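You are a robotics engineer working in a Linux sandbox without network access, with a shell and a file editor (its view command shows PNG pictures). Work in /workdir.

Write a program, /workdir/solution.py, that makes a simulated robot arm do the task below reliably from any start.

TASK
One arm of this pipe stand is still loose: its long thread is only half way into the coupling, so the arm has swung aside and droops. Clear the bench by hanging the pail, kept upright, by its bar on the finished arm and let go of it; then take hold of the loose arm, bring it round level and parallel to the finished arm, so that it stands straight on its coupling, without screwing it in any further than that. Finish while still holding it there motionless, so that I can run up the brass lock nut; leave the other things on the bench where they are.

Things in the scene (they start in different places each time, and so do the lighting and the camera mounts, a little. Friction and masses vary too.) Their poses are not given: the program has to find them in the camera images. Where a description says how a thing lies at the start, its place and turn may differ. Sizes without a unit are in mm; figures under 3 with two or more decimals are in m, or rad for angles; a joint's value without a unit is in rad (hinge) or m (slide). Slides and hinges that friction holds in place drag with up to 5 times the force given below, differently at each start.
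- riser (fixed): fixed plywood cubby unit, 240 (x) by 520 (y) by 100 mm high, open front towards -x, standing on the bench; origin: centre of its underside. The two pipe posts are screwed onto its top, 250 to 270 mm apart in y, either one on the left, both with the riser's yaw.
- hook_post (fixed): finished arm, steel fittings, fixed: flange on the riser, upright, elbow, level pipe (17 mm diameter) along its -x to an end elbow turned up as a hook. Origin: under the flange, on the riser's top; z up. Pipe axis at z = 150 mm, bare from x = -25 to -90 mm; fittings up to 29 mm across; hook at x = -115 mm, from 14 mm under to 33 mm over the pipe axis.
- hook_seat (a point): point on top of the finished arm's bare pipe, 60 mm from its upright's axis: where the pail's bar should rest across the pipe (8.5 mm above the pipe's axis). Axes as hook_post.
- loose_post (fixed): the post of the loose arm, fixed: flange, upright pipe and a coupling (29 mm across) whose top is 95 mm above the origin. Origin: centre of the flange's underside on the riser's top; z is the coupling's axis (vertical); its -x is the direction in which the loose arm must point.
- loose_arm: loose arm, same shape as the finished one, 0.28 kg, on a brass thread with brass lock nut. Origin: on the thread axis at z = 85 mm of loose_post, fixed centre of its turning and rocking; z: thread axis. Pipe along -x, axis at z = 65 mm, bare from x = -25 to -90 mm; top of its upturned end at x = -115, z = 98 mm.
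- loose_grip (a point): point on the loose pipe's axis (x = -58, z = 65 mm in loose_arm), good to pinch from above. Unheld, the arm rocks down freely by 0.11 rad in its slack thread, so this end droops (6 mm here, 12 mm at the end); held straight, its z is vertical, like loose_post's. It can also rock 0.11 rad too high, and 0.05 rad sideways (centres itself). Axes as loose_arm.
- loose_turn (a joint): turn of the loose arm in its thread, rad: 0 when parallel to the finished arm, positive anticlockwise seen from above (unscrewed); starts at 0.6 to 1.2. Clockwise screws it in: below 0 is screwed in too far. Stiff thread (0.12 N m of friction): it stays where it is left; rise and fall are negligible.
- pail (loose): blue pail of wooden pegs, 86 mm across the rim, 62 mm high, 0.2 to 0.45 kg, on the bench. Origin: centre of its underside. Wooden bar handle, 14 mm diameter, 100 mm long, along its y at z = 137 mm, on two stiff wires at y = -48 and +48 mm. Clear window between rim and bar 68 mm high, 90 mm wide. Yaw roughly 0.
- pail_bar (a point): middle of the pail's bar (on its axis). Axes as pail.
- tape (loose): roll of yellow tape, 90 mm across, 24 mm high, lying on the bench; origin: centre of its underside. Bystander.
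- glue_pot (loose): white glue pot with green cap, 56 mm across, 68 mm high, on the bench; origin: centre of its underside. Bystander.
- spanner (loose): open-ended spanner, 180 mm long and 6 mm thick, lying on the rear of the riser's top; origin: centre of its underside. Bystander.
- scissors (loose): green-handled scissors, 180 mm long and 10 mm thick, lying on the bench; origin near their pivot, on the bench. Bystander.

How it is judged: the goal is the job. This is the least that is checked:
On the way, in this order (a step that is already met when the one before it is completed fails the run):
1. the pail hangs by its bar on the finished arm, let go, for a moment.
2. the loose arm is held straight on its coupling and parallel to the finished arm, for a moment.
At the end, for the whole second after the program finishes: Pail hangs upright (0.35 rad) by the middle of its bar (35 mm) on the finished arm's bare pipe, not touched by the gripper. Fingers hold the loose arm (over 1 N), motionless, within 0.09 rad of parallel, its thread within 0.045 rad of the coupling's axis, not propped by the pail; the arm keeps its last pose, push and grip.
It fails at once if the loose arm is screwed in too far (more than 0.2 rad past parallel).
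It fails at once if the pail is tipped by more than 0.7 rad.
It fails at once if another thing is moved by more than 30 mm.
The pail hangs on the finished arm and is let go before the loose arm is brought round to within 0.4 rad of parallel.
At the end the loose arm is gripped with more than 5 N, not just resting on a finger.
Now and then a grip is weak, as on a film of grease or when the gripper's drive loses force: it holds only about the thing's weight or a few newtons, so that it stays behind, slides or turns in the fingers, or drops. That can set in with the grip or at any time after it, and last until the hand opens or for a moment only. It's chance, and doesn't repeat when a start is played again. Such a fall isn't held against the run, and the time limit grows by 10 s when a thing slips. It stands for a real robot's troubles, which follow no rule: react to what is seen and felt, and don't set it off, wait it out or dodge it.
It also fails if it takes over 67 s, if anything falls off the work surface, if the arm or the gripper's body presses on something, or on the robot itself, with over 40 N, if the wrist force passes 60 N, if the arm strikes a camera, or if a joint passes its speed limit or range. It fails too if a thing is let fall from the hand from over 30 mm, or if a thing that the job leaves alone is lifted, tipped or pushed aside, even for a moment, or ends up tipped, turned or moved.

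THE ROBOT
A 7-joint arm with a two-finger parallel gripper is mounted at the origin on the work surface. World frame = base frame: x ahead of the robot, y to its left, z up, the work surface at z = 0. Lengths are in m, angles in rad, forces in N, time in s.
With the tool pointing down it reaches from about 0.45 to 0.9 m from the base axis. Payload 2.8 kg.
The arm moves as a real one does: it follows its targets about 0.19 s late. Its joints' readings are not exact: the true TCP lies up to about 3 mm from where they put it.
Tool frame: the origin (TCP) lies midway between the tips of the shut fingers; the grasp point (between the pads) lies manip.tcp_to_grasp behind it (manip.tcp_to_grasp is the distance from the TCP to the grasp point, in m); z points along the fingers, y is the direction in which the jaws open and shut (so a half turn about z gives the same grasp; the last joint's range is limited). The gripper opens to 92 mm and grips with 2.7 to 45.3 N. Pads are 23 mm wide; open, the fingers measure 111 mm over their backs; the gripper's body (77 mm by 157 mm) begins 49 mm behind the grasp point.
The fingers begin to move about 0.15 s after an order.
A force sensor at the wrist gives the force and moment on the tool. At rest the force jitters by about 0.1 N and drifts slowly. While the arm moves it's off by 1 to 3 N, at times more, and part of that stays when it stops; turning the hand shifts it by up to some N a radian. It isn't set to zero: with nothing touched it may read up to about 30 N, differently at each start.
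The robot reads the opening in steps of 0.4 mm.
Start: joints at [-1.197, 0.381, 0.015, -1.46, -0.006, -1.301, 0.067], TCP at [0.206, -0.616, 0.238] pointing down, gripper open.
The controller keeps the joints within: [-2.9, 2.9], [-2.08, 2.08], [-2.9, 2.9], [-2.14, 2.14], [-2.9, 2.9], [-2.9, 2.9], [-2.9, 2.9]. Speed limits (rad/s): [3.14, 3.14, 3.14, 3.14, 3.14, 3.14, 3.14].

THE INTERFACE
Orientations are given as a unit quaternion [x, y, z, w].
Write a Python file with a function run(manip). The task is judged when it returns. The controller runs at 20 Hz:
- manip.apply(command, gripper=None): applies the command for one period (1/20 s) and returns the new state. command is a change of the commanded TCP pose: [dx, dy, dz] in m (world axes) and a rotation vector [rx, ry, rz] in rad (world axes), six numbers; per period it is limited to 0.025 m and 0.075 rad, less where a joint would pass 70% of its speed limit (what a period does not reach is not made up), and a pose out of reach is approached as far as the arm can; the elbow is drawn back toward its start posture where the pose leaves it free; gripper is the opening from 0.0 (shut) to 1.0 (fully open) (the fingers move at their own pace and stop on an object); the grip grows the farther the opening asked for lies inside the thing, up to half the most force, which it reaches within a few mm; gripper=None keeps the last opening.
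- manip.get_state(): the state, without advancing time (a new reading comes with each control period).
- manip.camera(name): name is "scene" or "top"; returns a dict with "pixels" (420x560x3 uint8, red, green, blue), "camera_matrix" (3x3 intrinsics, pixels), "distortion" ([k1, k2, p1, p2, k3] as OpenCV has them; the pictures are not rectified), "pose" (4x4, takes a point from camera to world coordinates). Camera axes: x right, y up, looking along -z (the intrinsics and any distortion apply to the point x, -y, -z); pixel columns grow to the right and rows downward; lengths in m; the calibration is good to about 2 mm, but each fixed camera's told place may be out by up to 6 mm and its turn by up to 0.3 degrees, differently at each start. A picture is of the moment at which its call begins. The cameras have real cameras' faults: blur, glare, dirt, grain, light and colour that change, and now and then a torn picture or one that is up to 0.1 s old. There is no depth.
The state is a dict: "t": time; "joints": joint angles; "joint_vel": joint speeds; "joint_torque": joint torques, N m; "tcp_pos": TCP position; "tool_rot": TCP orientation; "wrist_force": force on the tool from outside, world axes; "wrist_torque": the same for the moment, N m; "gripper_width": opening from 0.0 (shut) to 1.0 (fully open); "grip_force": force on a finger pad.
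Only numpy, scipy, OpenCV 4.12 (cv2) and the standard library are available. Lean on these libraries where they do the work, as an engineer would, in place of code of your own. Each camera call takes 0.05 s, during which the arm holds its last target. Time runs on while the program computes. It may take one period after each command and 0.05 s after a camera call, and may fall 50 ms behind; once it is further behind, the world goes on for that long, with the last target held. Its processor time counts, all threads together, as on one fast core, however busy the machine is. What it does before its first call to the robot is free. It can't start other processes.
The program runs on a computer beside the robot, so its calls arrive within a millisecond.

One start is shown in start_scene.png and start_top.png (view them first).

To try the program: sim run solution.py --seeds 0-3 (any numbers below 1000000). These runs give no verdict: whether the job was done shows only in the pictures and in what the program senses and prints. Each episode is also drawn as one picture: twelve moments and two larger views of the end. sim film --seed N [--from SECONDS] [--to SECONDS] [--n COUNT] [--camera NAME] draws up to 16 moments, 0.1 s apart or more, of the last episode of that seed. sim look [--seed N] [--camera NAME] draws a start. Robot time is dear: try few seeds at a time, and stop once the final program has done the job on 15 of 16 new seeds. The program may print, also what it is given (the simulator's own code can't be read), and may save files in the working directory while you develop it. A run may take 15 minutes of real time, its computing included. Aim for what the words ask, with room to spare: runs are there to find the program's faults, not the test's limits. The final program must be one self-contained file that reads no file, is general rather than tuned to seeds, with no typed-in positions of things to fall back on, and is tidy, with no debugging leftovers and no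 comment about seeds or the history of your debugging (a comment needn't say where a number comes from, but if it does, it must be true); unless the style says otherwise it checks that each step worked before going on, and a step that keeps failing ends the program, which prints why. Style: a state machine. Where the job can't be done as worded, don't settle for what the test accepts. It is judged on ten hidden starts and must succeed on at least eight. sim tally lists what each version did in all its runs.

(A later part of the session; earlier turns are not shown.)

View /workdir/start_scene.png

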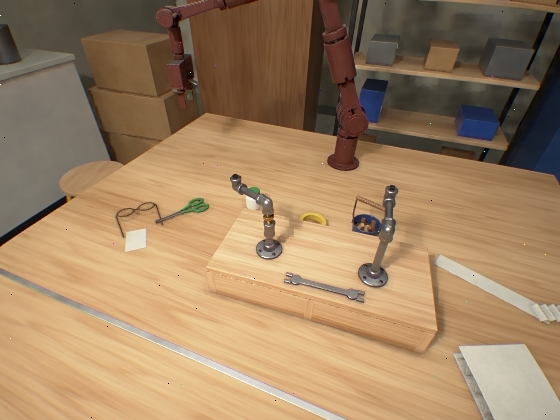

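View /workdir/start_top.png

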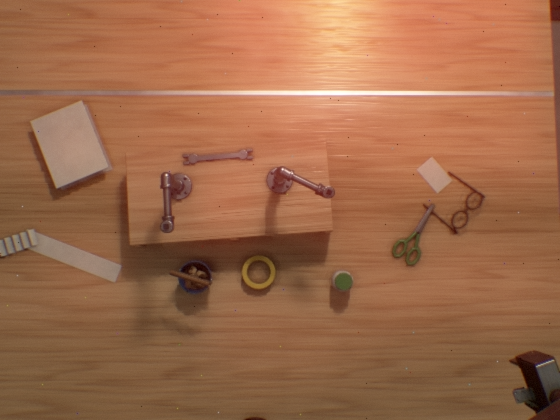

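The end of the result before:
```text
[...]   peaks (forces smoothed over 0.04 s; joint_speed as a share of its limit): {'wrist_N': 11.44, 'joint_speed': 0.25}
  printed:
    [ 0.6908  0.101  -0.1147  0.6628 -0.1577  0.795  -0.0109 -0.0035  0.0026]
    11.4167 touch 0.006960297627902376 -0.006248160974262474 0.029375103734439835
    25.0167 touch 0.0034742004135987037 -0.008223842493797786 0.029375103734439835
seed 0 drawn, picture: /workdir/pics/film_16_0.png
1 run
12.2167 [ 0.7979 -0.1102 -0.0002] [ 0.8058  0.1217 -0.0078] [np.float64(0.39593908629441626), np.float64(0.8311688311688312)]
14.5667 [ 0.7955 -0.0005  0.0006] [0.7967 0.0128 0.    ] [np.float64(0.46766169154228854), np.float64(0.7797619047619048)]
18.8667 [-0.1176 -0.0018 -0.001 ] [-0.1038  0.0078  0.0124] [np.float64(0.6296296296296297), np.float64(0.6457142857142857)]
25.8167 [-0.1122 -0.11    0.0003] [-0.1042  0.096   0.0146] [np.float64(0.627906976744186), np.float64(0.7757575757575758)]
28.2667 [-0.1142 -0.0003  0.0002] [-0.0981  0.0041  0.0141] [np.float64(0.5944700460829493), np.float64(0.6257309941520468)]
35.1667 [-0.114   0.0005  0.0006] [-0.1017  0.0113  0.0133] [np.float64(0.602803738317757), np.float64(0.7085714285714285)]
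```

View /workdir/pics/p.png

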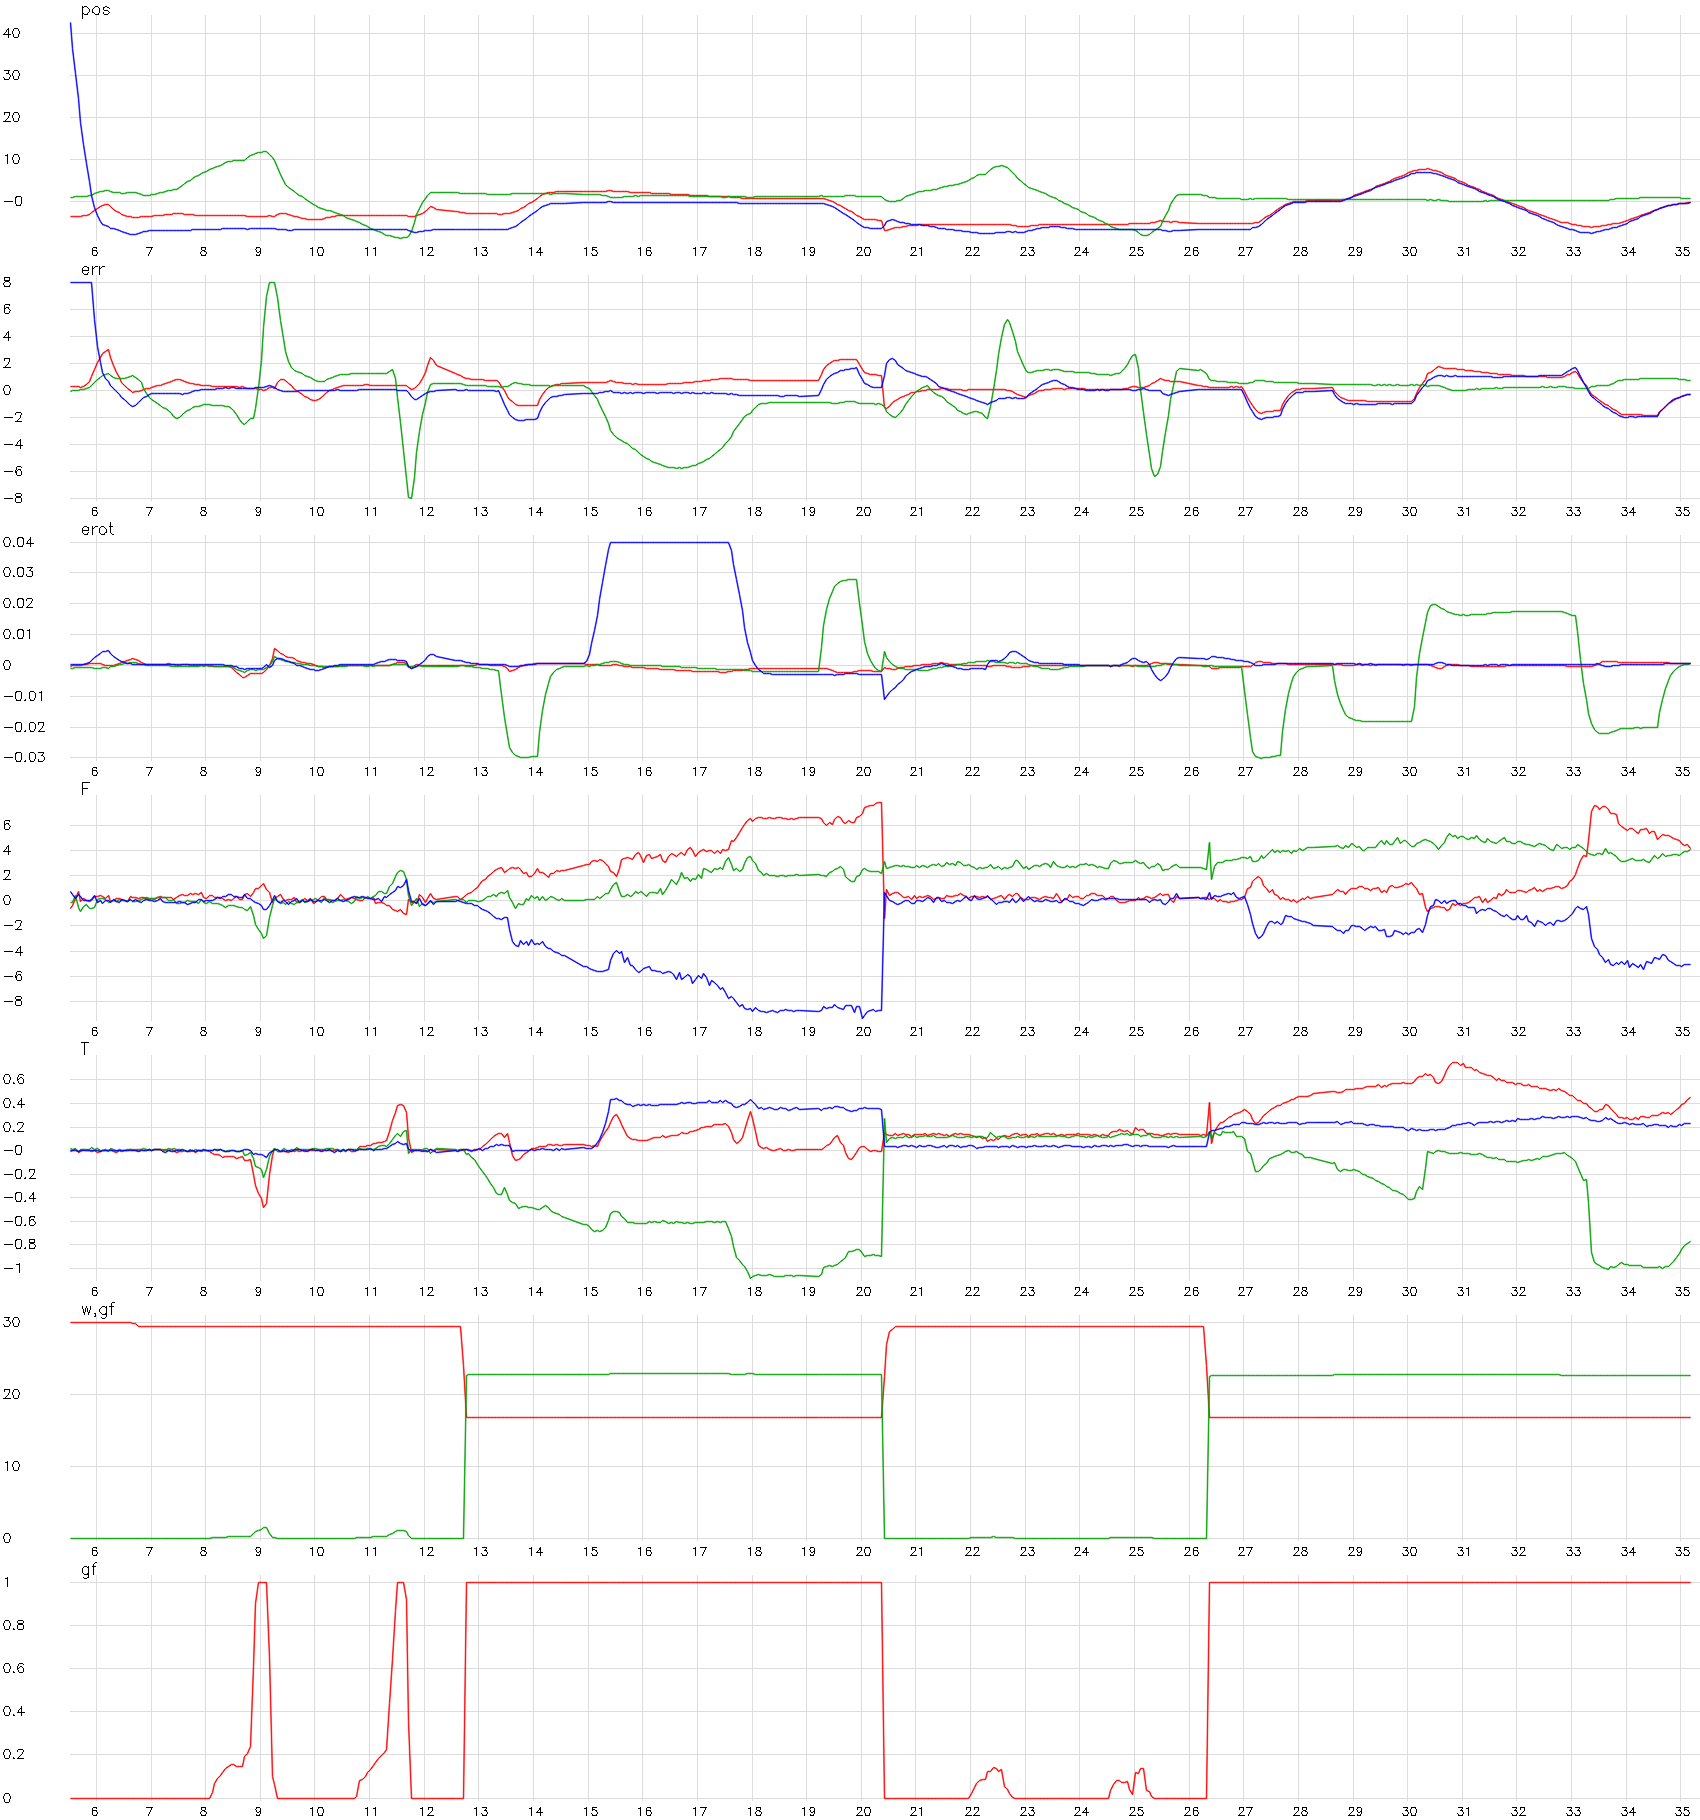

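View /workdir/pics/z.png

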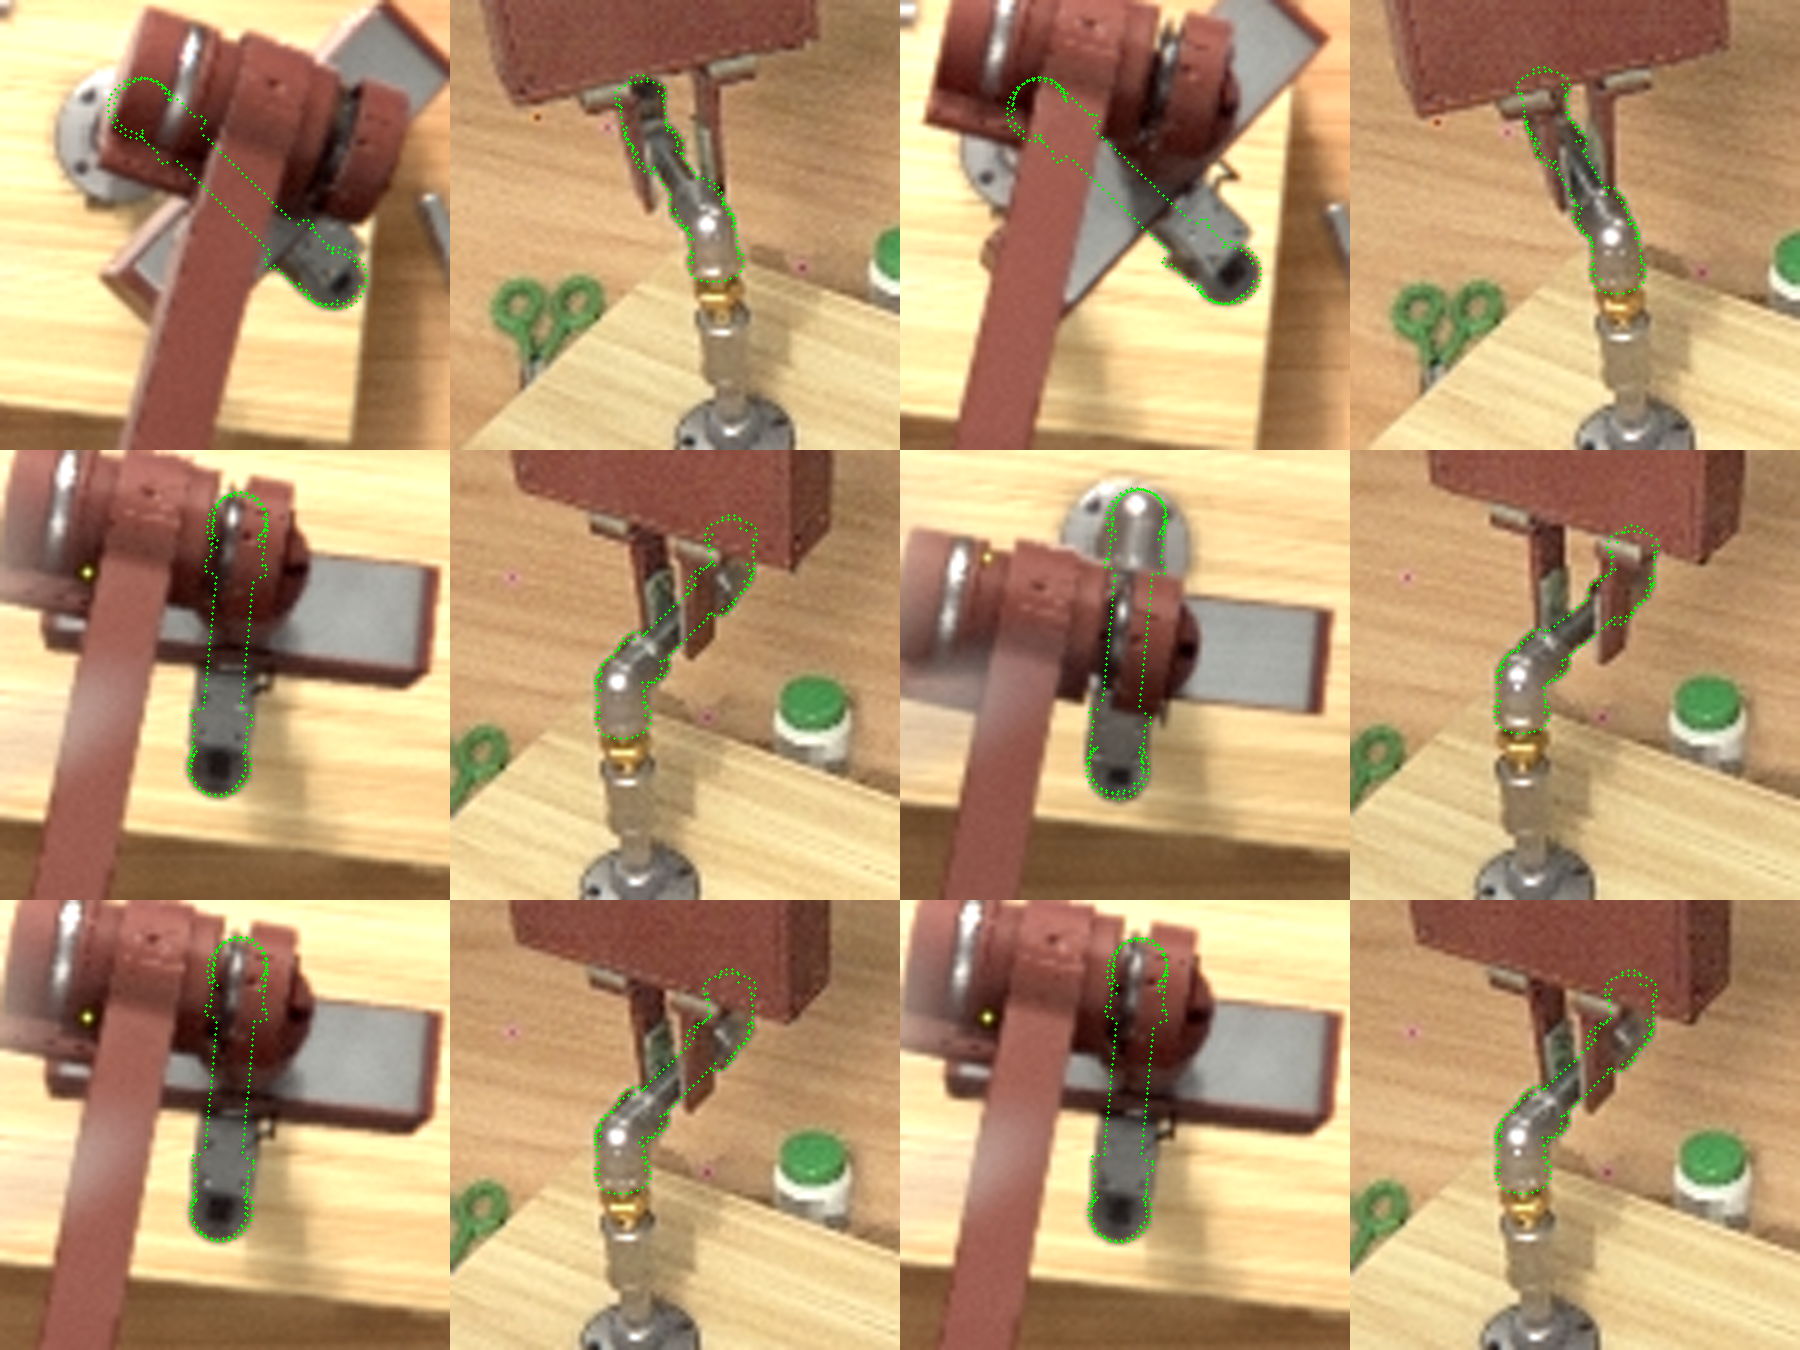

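```bash
cd /workdir; cat > t5.py <<'E'
exec(open('t3.py').read().split('plot([')[0])
T=Rz.apply(g('wrist_torque')-g('wrist_torque')[20]); P=Rz.apply(g('tcp_pos')-piv)*1000
for k in range(len(t)):
    if 14.9<t[k]<16 or 17.6<t[k]<18.2 or 26.2<t[k]<26.7 or 7.9<t[k]<9.2 or 10.6<t[k]<11.6 or 21.8<t[k]<22.5 or 24.4<t[k]<25.3: print(round(t[k],2),eul[k],P[k],T[k],round(log[k]['grip_force'],3),round(log[k]['gripper_width']*92,2))
s,tp,sc=pics[4]; V=[View(sc,.0015)]
print(fit_outline(V,lambda q,n:[s+p[6:9] for s in arm_solids(p[3:5],q[0],.12)],[-.1],np.array([.1]),(2.5,2,1.5)))
E
python3 t5.py
```

```text
7.92 [ 0.7953 -0.1102 -0.0001] [-61.2914   6.5681  46.8114] [-0.0037 -0.0058 -0.0001] 0.0 29.38
7.97 [ 0.7953 -0.1102 -0.0001] [-61.2924   6.9118  46.8127] [0.003  0.0035 0.0093] 0.0 29.38
8.02 [ 0.7953 -0.1102 -0.0001] [-61.3183   7.2256  46.837 ] [-0.0019 -0.0026 -0.001 ] 0.0 29.38
8.07 [ 0.7953 -0.1102 -0.0001] [-61.3084   7.5363  46.8487] [-0.0096  0.0013 -0.0026] 0.0 29.38
8.12 [ 0.7952 -0.1102 -0.0002] [-61.3734   7.8019  46.8372] [-0.0271  0.002  -0.0034] 0.025 29.38
8.17 [ 0.7952 -0.1102 -0.0003] [-61.3525   8.0786  46.8712] [-0.0322  0.0073  0.0083] 0.065 29.38
8.22 [ 0.7953 -0.1102 -0.0003] [-61.3511   8.3828  46.8901] [-0.0375  0.0122  0.0017] 0.088 29.38
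8.27 [ 0.7952 -0.1102 -0.0004] [-61.378   8.661  46.917] [-0.0383  0.006   0.0047] 0.105 29.38
8.32 [ 0.7952 -0.1103 -0.0004] [-61.3908   8.936   46.9429] [-0.0554 -0.0031  0.0036] 0.12 29.38
8.37 [ 0.7951 -0.1103 -0.0005] [-61.4128   9.1982  46.9584] [-0.0539 -0.0074 -0.0066] 0.136 29.38
8.42 [ 0.7951 -0.1103 -0.0005] [-61.4246   9.4994  46.9486] [-0.049  -0.0002 -0.008 ] 0.147 29.38
8.47 [ 0.795  -0.1105 -0.0008] [-61.4222   9.665   46.9704] [-0.0547  0.0003 -0.0016] 0.156 29.38
8.52 [ 0.7949 -0.1108 -0.0014] [-61.4242   9.7462  46.9663] [-0.0512 -0.0021 -0.0002] 0.156 29.38
8.57 [ 0.7947 -0.1112 -0.0022] [-61.3987   9.7447  46.9525] [-0.0652 -0.0049 -0.0092] 0.148 29.38
8.62 [ 0.7944 -0.1116 -0.003 ] [-61.4423   9.7143  46.9366] [-0.0592 -0.0041 -0.0048] 0.146 29.38
8.67 [ 0.7942 -0.1121 -0.0039] [-61.4023   9.6864  46.9426] [-0.0481  0.0047 -0.0017] 0.148 29.38
8.72 [ 0.7941 -0.1123 -0.004 ] [-61.4461   9.8798  46.9361] [-0.0837 -0.0387  0.0047] 0.193 29.38
8.77 [ 0.7942 -0.1118 -0.0033] [-61.5288  10.4319  46.8997] [-0.0859 -0.0307  0.0063] 0.204 29.38
8.82 [ 0.7943 -0.1115 -0.0028] [-61.5488  10.9289  46.946 ] [-0.0784 -0.0193 -0.0019] 0.237 29.38
8.87 [ 0.7944 -0.1114 -0.0027] [-61.5441  11.2412  46.9492] [-0.2057 -0.0645 -0.0347] 0.607 29.38
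8.92 [ 0.7942 -0.1115 -0.0026] [-61.5831  11.4432  46.9716] [-0.3002 -0.1331 -0.0249] 0.901 29.38
8.97 [ 0.7941 -0.1115 -0.0026] [-61.6057  11.6053  46.963 ] [-0.3666 -0.1474 -0.0317] 1.107 29.38
9.02 [ 0.7943 -0.1114 -0.0027] [-61.6121  11.6901  47.0017] [-0.4114 -0.1591 -0.0333] 1.217 29.38
9.07 [ 0.7947 -0.1113 -0.0022] [-61.6513  11.8934  46.9908] [-0.4818 -0.2282 -0.0436] 1.427 29.38
9.12 [ 0.7954 -0.1108 -0.0015] [-61.5976  11.9378  47.0473] [-0.4528 -0.1626 -0.0568] 1.406 29.38
9.17 [ 0.7942 -0.11   -0.    ] [-61.4433  11.2898  47.1485] [-0.2061 -0.0509 -0.0151] 0.652 29.38
10.62 [ 0.7953 -0.1102 -0.0001] [-61.3157  -3.9913  46.7919] [0.0069 0.0122 0.0058] 0.0 29.38
10.67 [ 0.7953 -0.1102 -0.0001] [-61.3021  -4.2742  46.7828] [-0.0059  0.0087  0.0095] 0.0 29.38
10.72 [ 0.7953 -0.1102 -0.0001] [-61.2886  -4.5712  46.7901] [-0.0042  0.0097  0.0041] 0.0 29.38
10.77 [ 0.7953 -0.1101  0.    ] [-61.3363  -4.845   46.7752] [0.0016 0.0065 0.0018] 0.005 29.38
10.82 [ 0.7954 -0.1102  0.    ] [-61.3029  -5.1211  46.8179] [0.0306 0.0208 0.0113] 0.08 29.38
10.87 [ 0.7954 -0.1102 -0.    ] [-61.2909  -5.4236  46.8143] [0.0377 0.0077 0.0055] 0.085 29.38
10.92 [ 0.7954 -0.1102  0.    ] [-61.2793  -5.718   46.8285] [0.0349 0.0092 0.0127] 0.101 29.38
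10.97 [ 0.7954 -0.1102 -0.    ] [-61.2779  -6.0327  46.8305] [0.0451 0.0161 0.0122] 0.118 29.38
11.02 [ 0.7953 -0.1102 -0.    ] [-61.3345  -6.3334  46.8469] [0.0443 0.0052 0.0149] 0.133 29.38
11.07 [ 0.7954 -0.1102  0.    ] [-61.3007  -6.613   46.832 ] [0.0619 0.0109 0.0042] 0.149 29.38
11.12 [ 0.7955 -0.1102 -0.    ] [-61.3195  -6.9168  46.8466] [0.0614 0.0154 0.0098] 0.164 29.38
11.17 [ 0.796  -0.1102 -0.0001] [-61.3206  -7.1773  46.8414] [0.0696 0.0357 0.0078] 0.183 29.38
11.22 [ 0.7963 -0.1101 -0.0001] [-61.3524  -7.4761  46.8445] [0.0675 0.04   0.0131] 0.199 29.38
11.27 [ 0.7961 -0.1102 -0.0001] [-61.3281  -7.7792  46.8516] [0.0806 0.0409 0.0154] 0.21 29.38
11.32 [ 0.7965 -0.1101 -0.0001] [-61.3282  -8.0615  46.8315] [0.0843 0.0324 0.016 ] 0.226 29.38
11.37 [ 0.797  -0.1101  0.    ] [-61.2997  -8.2232  46.8521] [0.1627 0.0564 0.0305] 0.437 29.38
11.42 [ 0.7969 -0.1099  0.0004] [-61.3434  -8.3577  46.81  ] [0.2532 0.0899 0.0485] 0.643 29.38
11.47 [ 0.7968 -0.1098  0.0006] [-61.3027  -8.5463  46.8399] [0.32   0.1303 0.0561] 0.869 29.38
11.52 [ 0.7966 -0.1097  0.0008] [-61.3225  -8.695   46.7927] [0.3826 0.1431 0.0735] 1.055 29.38
11.57 [ 0.7964 -0.1098  0.0009] [-61.3591  -8.7184  46.795 ] [0.3926 0.1225 0.0573] 1.068 29.38
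14.92 [ 0.7955 -0.0002  0.0005] [-55.5594   1.7876  53.2044] [ 0.0482 -0.6295  0.0238] 22.65 16.68
14.97 [ 0.7954 -0.0002  0.0004] [-55.6036   1.7474  53.2285] [ 0.0458 -0.6308  0.0149] 22.65 16.68
15.02 [ 0.7954 -0.0002  0.0003] [-55.5881   1.7363  53.2459] [ 0.041  -0.6471  0.019 ] 22.65 16.68
15.07 [ 0.7953 -0.0002  0.0003] [-55.5904   1.7457  53.2548] [ 0.0357 -0.668   0.0216] 22.65 16.68
15.12 [ 0.7944 -0.0001  0.0003] [-55.5857   1.7343  53.2592] [ 0.0397 -0.6866  0.0332] 22.651 16.68
15.17 [0.7927 0.0002 0.0002] [-55.6001   1.6803  53.2766] [ 0.0371 -0.6788  0.0643] 22.653 16.68
15.22 [0.7901 0.0003 0.0001] [-55.5586   1.6025  53.3095] [ 0.0797 -0.6882  0.0967] 22.658 16.68
15.27 [ 0.7864  0.0007 -0.0001] [-55.5638   1.5006  53.3225] [ 0.1215 -0.682   0.1568] 22.672 16.68
15.32 [ 0.7817  0.001  -0.0002] [-55.5251   1.3722  53.3521] [ 0.1592 -0.6521  0.2305] 22.698 16.68
15.37 [ 0.7755  0.0011 -0.0002] [-55.4647   1.1979  53.3909] [ 0.2    -0.5922  0.3294] 22.747 16.68
15.42 [ 0.768   0.0011 -0.0002] [-55.4309   0.9582  53.4391] [ 0.2385 -0.536   0.4339] 22.821 16.68
15.47 [0.758  0.0013 0.0002] [-55.5112   0.8857  53.346 ] [ 0.293  -0.517   0.4334] 22.833 16.68
15.52 [0.7466 0.0012 0.0003] [-55.5824   0.8868  53.2986] [ 0.3042 -0.5189  0.4425] 22.833 16.68
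15.57 [0.7342 0.0009 0.0001] [-55.5994   0.9402  53.2863] [ 0.2605 -0.5249  0.4277] 22.825 16.68
15.62 [ 0.721   0.0006 -0.0001] [-55.62     1.0299  53.2728] [ 0.2225 -0.5577  0.4251] 22.815 16.68
15.67 [ 0.7068  0.0003 -0.0003] [-55.6735   1.105   53.2912] [ 0.171  -0.5806  0.4029] 22.805 16.68
15.72 [ 0.6918  0.0001 -0.0004] [-55.6758   1.2088  53.2753] [ 0.1164 -0.6133  0.3881] 22.795 16.68
15.77 [ 0.6761  0.     -0.0005] [-55.7476   1.2278  53.292 ] [ 0.1026 -0.612   0.3903] 22.788 16.68
15.82 [ 0.6597  0.     -0.0006] [-55.7763   1.2752  53.2748] [ 0.0944 -0.6145  0.3751] 22.786 16.68
15.87 [ 0.6425 -0.     -0.0006] [-55.7548   1.3253  53.2875] [ 0.098  -0.6181  0.3859] 22.785 16.68
15.92 [ 0.6245 -0.0001 -0.0007] [-55.8072   1.3111  53.2862] [ 0.0832 -0.6197  0.3908] 22.785 16.68
15.97 [ 0.6058 -0.0001 -0.0008] [-55.83     1.3333  53.308 ] [ 0.0848 -0.6203  0.3809] 22.785 16.68
17.62 [-0.0588 -0.0014 -0.0019] [-56.9781   1.1182  53.2176] [ 0.1513 -0.7313  0.3976] 22.777 16.68
17.67 [-0.07   -0.0014 -0.0017] [-57.0585   1.1668  53.1741] [ 0.098  -0.8177  0.3748] 22.769 16.68
17.72 [-0.08   -0.0013 -0.0016] [-57.1336   1.2333  53.1421] [ 0.064  -0.9064  0.3633] 22.76 16.68
17.77 [-0.0887 -0.0014 -0.0016] [-57.1499   1.2488  53.1296] [ 0.076  -0.9359  0.3706] 22.759 16.68
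17.82 [-0.0961 -0.0015 -0.0015] [-57.1786   1.2009  53.1247] [ 0.1069 -0.9667  0.3885] 22.766 16.68
17.87 [-0.1023 -0.0016 -0.0014] [-57.2126   1.1062  53.1191] [ 0.167  -0.9892  0.3919] 22.776 16.68
17.92 [-0.1071 -0.0017 -0.0013] [-57.2313   0.9925  53.1059] [ 0.2553 -1.0305  0.4109] 22.79 16.68
17.97 [-0.1107 -0.0018 -0.0011] [-57.2845   0.845   53.0624] [ 0.3329 -1.0832  0.4321] 22.808 16.68
18.02 [-0.1131 -0.0019 -0.0011] [-57.2557   0.9223  53.093 ] [ 0.2751 -1.0694  0.4132] 22.793 16.68
18.07 [-0.1148 -0.0019 -0.0011] [-57.2605   1.0883  53.0941] [ 0.1622 -1.0609  0.3886] 22.774 16.68
18.12 [-0.1161 -0.0019 -0.001 ] [-57.2863   1.2267  53.064 ] [ 0.0418 -1.057   0.361 ] 22.755 16.68
18.17 [-0.1168 -0.0019 -0.0009] [-57.2931   1.2451  53.0677] [ 0.0275 -1.0661  0.3636] 22.752 16.68
21.82 [-0.1157 -0.1096  0.0002] [-63.5218   4.296   46.4689] [0.1481 0.1142 0.03  ] 0.0 29.38
21.87 [-0.1159 -0.1095  0.0001] [-63.5413   4.4499  46.373 ] [0.1329 0.1151 0.0344] 0.0 29.38
21.92 [-0.116  -0.1094  0.0001] [-63.5322   4.6975  46.3038] [0.1389 0.1168 0.0319] 0.0 29.38
21.97 [-0.1159 -0.1092  0.0001] [-63.5183   5.0447  46.2276] [0.1384 0.1216 0.0424] 0.0 29.38
22.02 [-0.1156 -0.1091 -0.    ] [-63.5117   5.4356  46.1519] [0.1237 0.1099 0.0389] 0.019 29.38
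22.07 [-0.1155 -0.1089 -0.0001] [-63.4953   5.7943  46.0841] [0.1214 0.1185 0.0387] 0.05 29.38
22.12 [-0.1156 -0.1088 -0.    ] [-63.493    6.1003  46.0139] [0.1117 0.1166 0.0188] 0.068 29.38
22.17 [-0.1156 -0.1087 -0.0001] [-63.4696   6.3653  45.9276] [0.1155 0.1179 0.0244] 0.08 29.38
22.22 [-0.1158 -0.1087 -0.0001] [-63.4626   6.5286  45.869 ] [0.1054 0.1181 0.0227] 0.085 29.38
22.27 [-0.116  -0.1086 -0.0001] [-63.4713   6.564   45.7935] [0.1143 0.0997 0.0327] 0.085 29.38
22.32 [-0.1143 -0.1085 -0.0005] [-63.5042   6.8984  45.756 ] [0.0788 0.1122 0.0318] 0.125 29.38
22.37 [-0.113  -0.1086 -0.0004] [-63.4978   7.5632  45.8537] [0.0978 0.1524 0.0338] 0.125 29.38
22.42 [-0.1132 -0.1088 -0.0002] [-63.4887   8.0865  45.975 ] [0.0895 0.1315 0.0364] 0.141 29.38
22.47 [-0.1132 -0.1089 -0.0001] [-63.4945   8.3884  46.0657] [0.0983 0.1095 0.032 ] 0.138 29.38
24.42 [-0.1148 -0.1102 -0.0002] [-63.4605  -4.8635  46.8196] [0.1389 0.1096 0.0413] 0.0 29.38
24.47 [-0.1148 -0.1101 -0.0001] [-63.4904  -5.2104  46.7906] [0.1321 0.1106 0.0446] 0.0 29.38
24.52 [-0.1148 -0.1101 -0.0002] [-63.4787  -5.5098  46.8076] [0.1304 0.1181 0.0312] 0.0 29.38
24.57 [-0.1149 -0.1102 -0.0002] [-63.4878  -5.861   46.8136] [0.1533 0.1121 0.0411] 0.037 29.38
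24.62 [-0.1148 -0.1102 -0.0002] [-63.4832  -6.1159  46.8325] [0.1643 0.1209 0.0383] 0.064 29.38
24.67 [-0.1147 -0.1102 -0.0002] [-63.4747  -6.3305  46.8304] [0.1577 0.1269 0.0462] 0.08 29.38
24.72 [-0.1146 -0.1102 -0.0003] [-63.466   -6.6069  46.8558] [0.1794 0.1343 0.0408] 0.083 29.38
24.77 [-0.1144 -0.1102 -0.0001] [-63.4617  -6.6993  46.8229] [0.1725 0.141  0.0469] 0.072 29.38
24.82 [-0.1141 -0.1102 -0.0001] [-63.4361  -6.799   46.8256] [0.1619 0.1322 0.0524] 0.072 29.38
24.87 [-0.1137 -0.1101 -0.0002] [-63.4177  -6.7978  46.844 ] [0.1704 0.1473 0.0493] 0.075 29.38
24.92 [-0.1131 -0.1101 -0.0002] [-63.3724  -6.7373  46.822 ] [0.1576 0.1247 0.0432] 0.038 29.38
24.97 [-0.1125 -0.1101 -0.0003] [-63.3168  -6.6697  46.7877] [0.1372 0.133  0.0362] 0.015 29.38
25.02 [-0.1125 -0.1101 -0.    ] [-63.3054  -6.8453  46.7665] [0.1981 0.1351 0.0412] 0.119 29.38
25.07 [-0.113  -0.1102 -0.0001] [-63.3271  -7.4957  46.8452] [0.1742 0.1378 0.0442] 0.115 29.38
25.12 [-0.1133 -0.1103 -0.0001] [-63.3268  -7.961   46.8536] [0.1796 0.1233 0.0376] 0.139 29.38
25.17 [-0.1136 -0.1103 -0.0001] [-63.3247  -8.1948  46.8969] [0.1794 0.1279 0.0411] 0.135 29.38
25.22 [-0.1134 -0.1103 -0.    ] [-63.2959  -8.0665  46.8476] [0.1449 0.1237 0.0406] 0.035 29.38
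25.27 [-0.1146 -0.1102  0.0004] [-63.2043  -7.7947  46.8056] [0.1432 0.1431 0.0344] 0.03 29.38
26.22 [-0.1125 -0.1102  0.0001] [-63.2208   1.6243  46.8235] [0.1242 0.1185 0.0354] 0.0 29.38
26.27 [-0.1126 -0.1102  0.0001] [-63.2329   1.5355  46.8185] [0.1373 0.1133 0.0369] 0.0 29.38
26.32 [-0.1128 -0.1102 -0.0001] [-63.2787   1.3204  46.8392] [0.1298 0.1173 0.0368] 0.0 23.94
26.37 [-0.1124 -0.1102 -0.0005] [-63.3268   0.8953  46.8476] [0.4125 0.1627 0.156 ] 22.477 16.68
26.42 [-0.1118 -0.1102 -0.0011] [-63.3298   0.866   46.8544] [0.0563 0.1042 0.1667] 22.6 16.68
26.47 [-0.1119 -0.1102 -0.001 ] [-63.3177   0.8865  46.8528] [0.1606 0.1493 0.1703] 22.601 16.68
26.52 [-0.112  -0.1102 -0.0009] [-63.3248   0.8228  46.8525] [0.2032 0.1397 0.181 ] 22.604 16.68
26.57 [-0.1121 -0.1102 -0.0008] [-63.3195   0.7761  46.8468] [0.238  0.1244 0.1852] 22.607 16.68
26.62 [-0.1122 -0.1102 -0.0008] [-63.3228   0.7713  46.8447] [0.2359 0.1581 0.1907] 22.606 16.68
26.67 [-0.1124 -0.1102 -0.0007] [-63.3187   0.7455  46.8483] [0.2513 0.1524 0.2064] 22.609 16.68
(array([-0.0805]), [np.float64(0.7784810126582279)])
```

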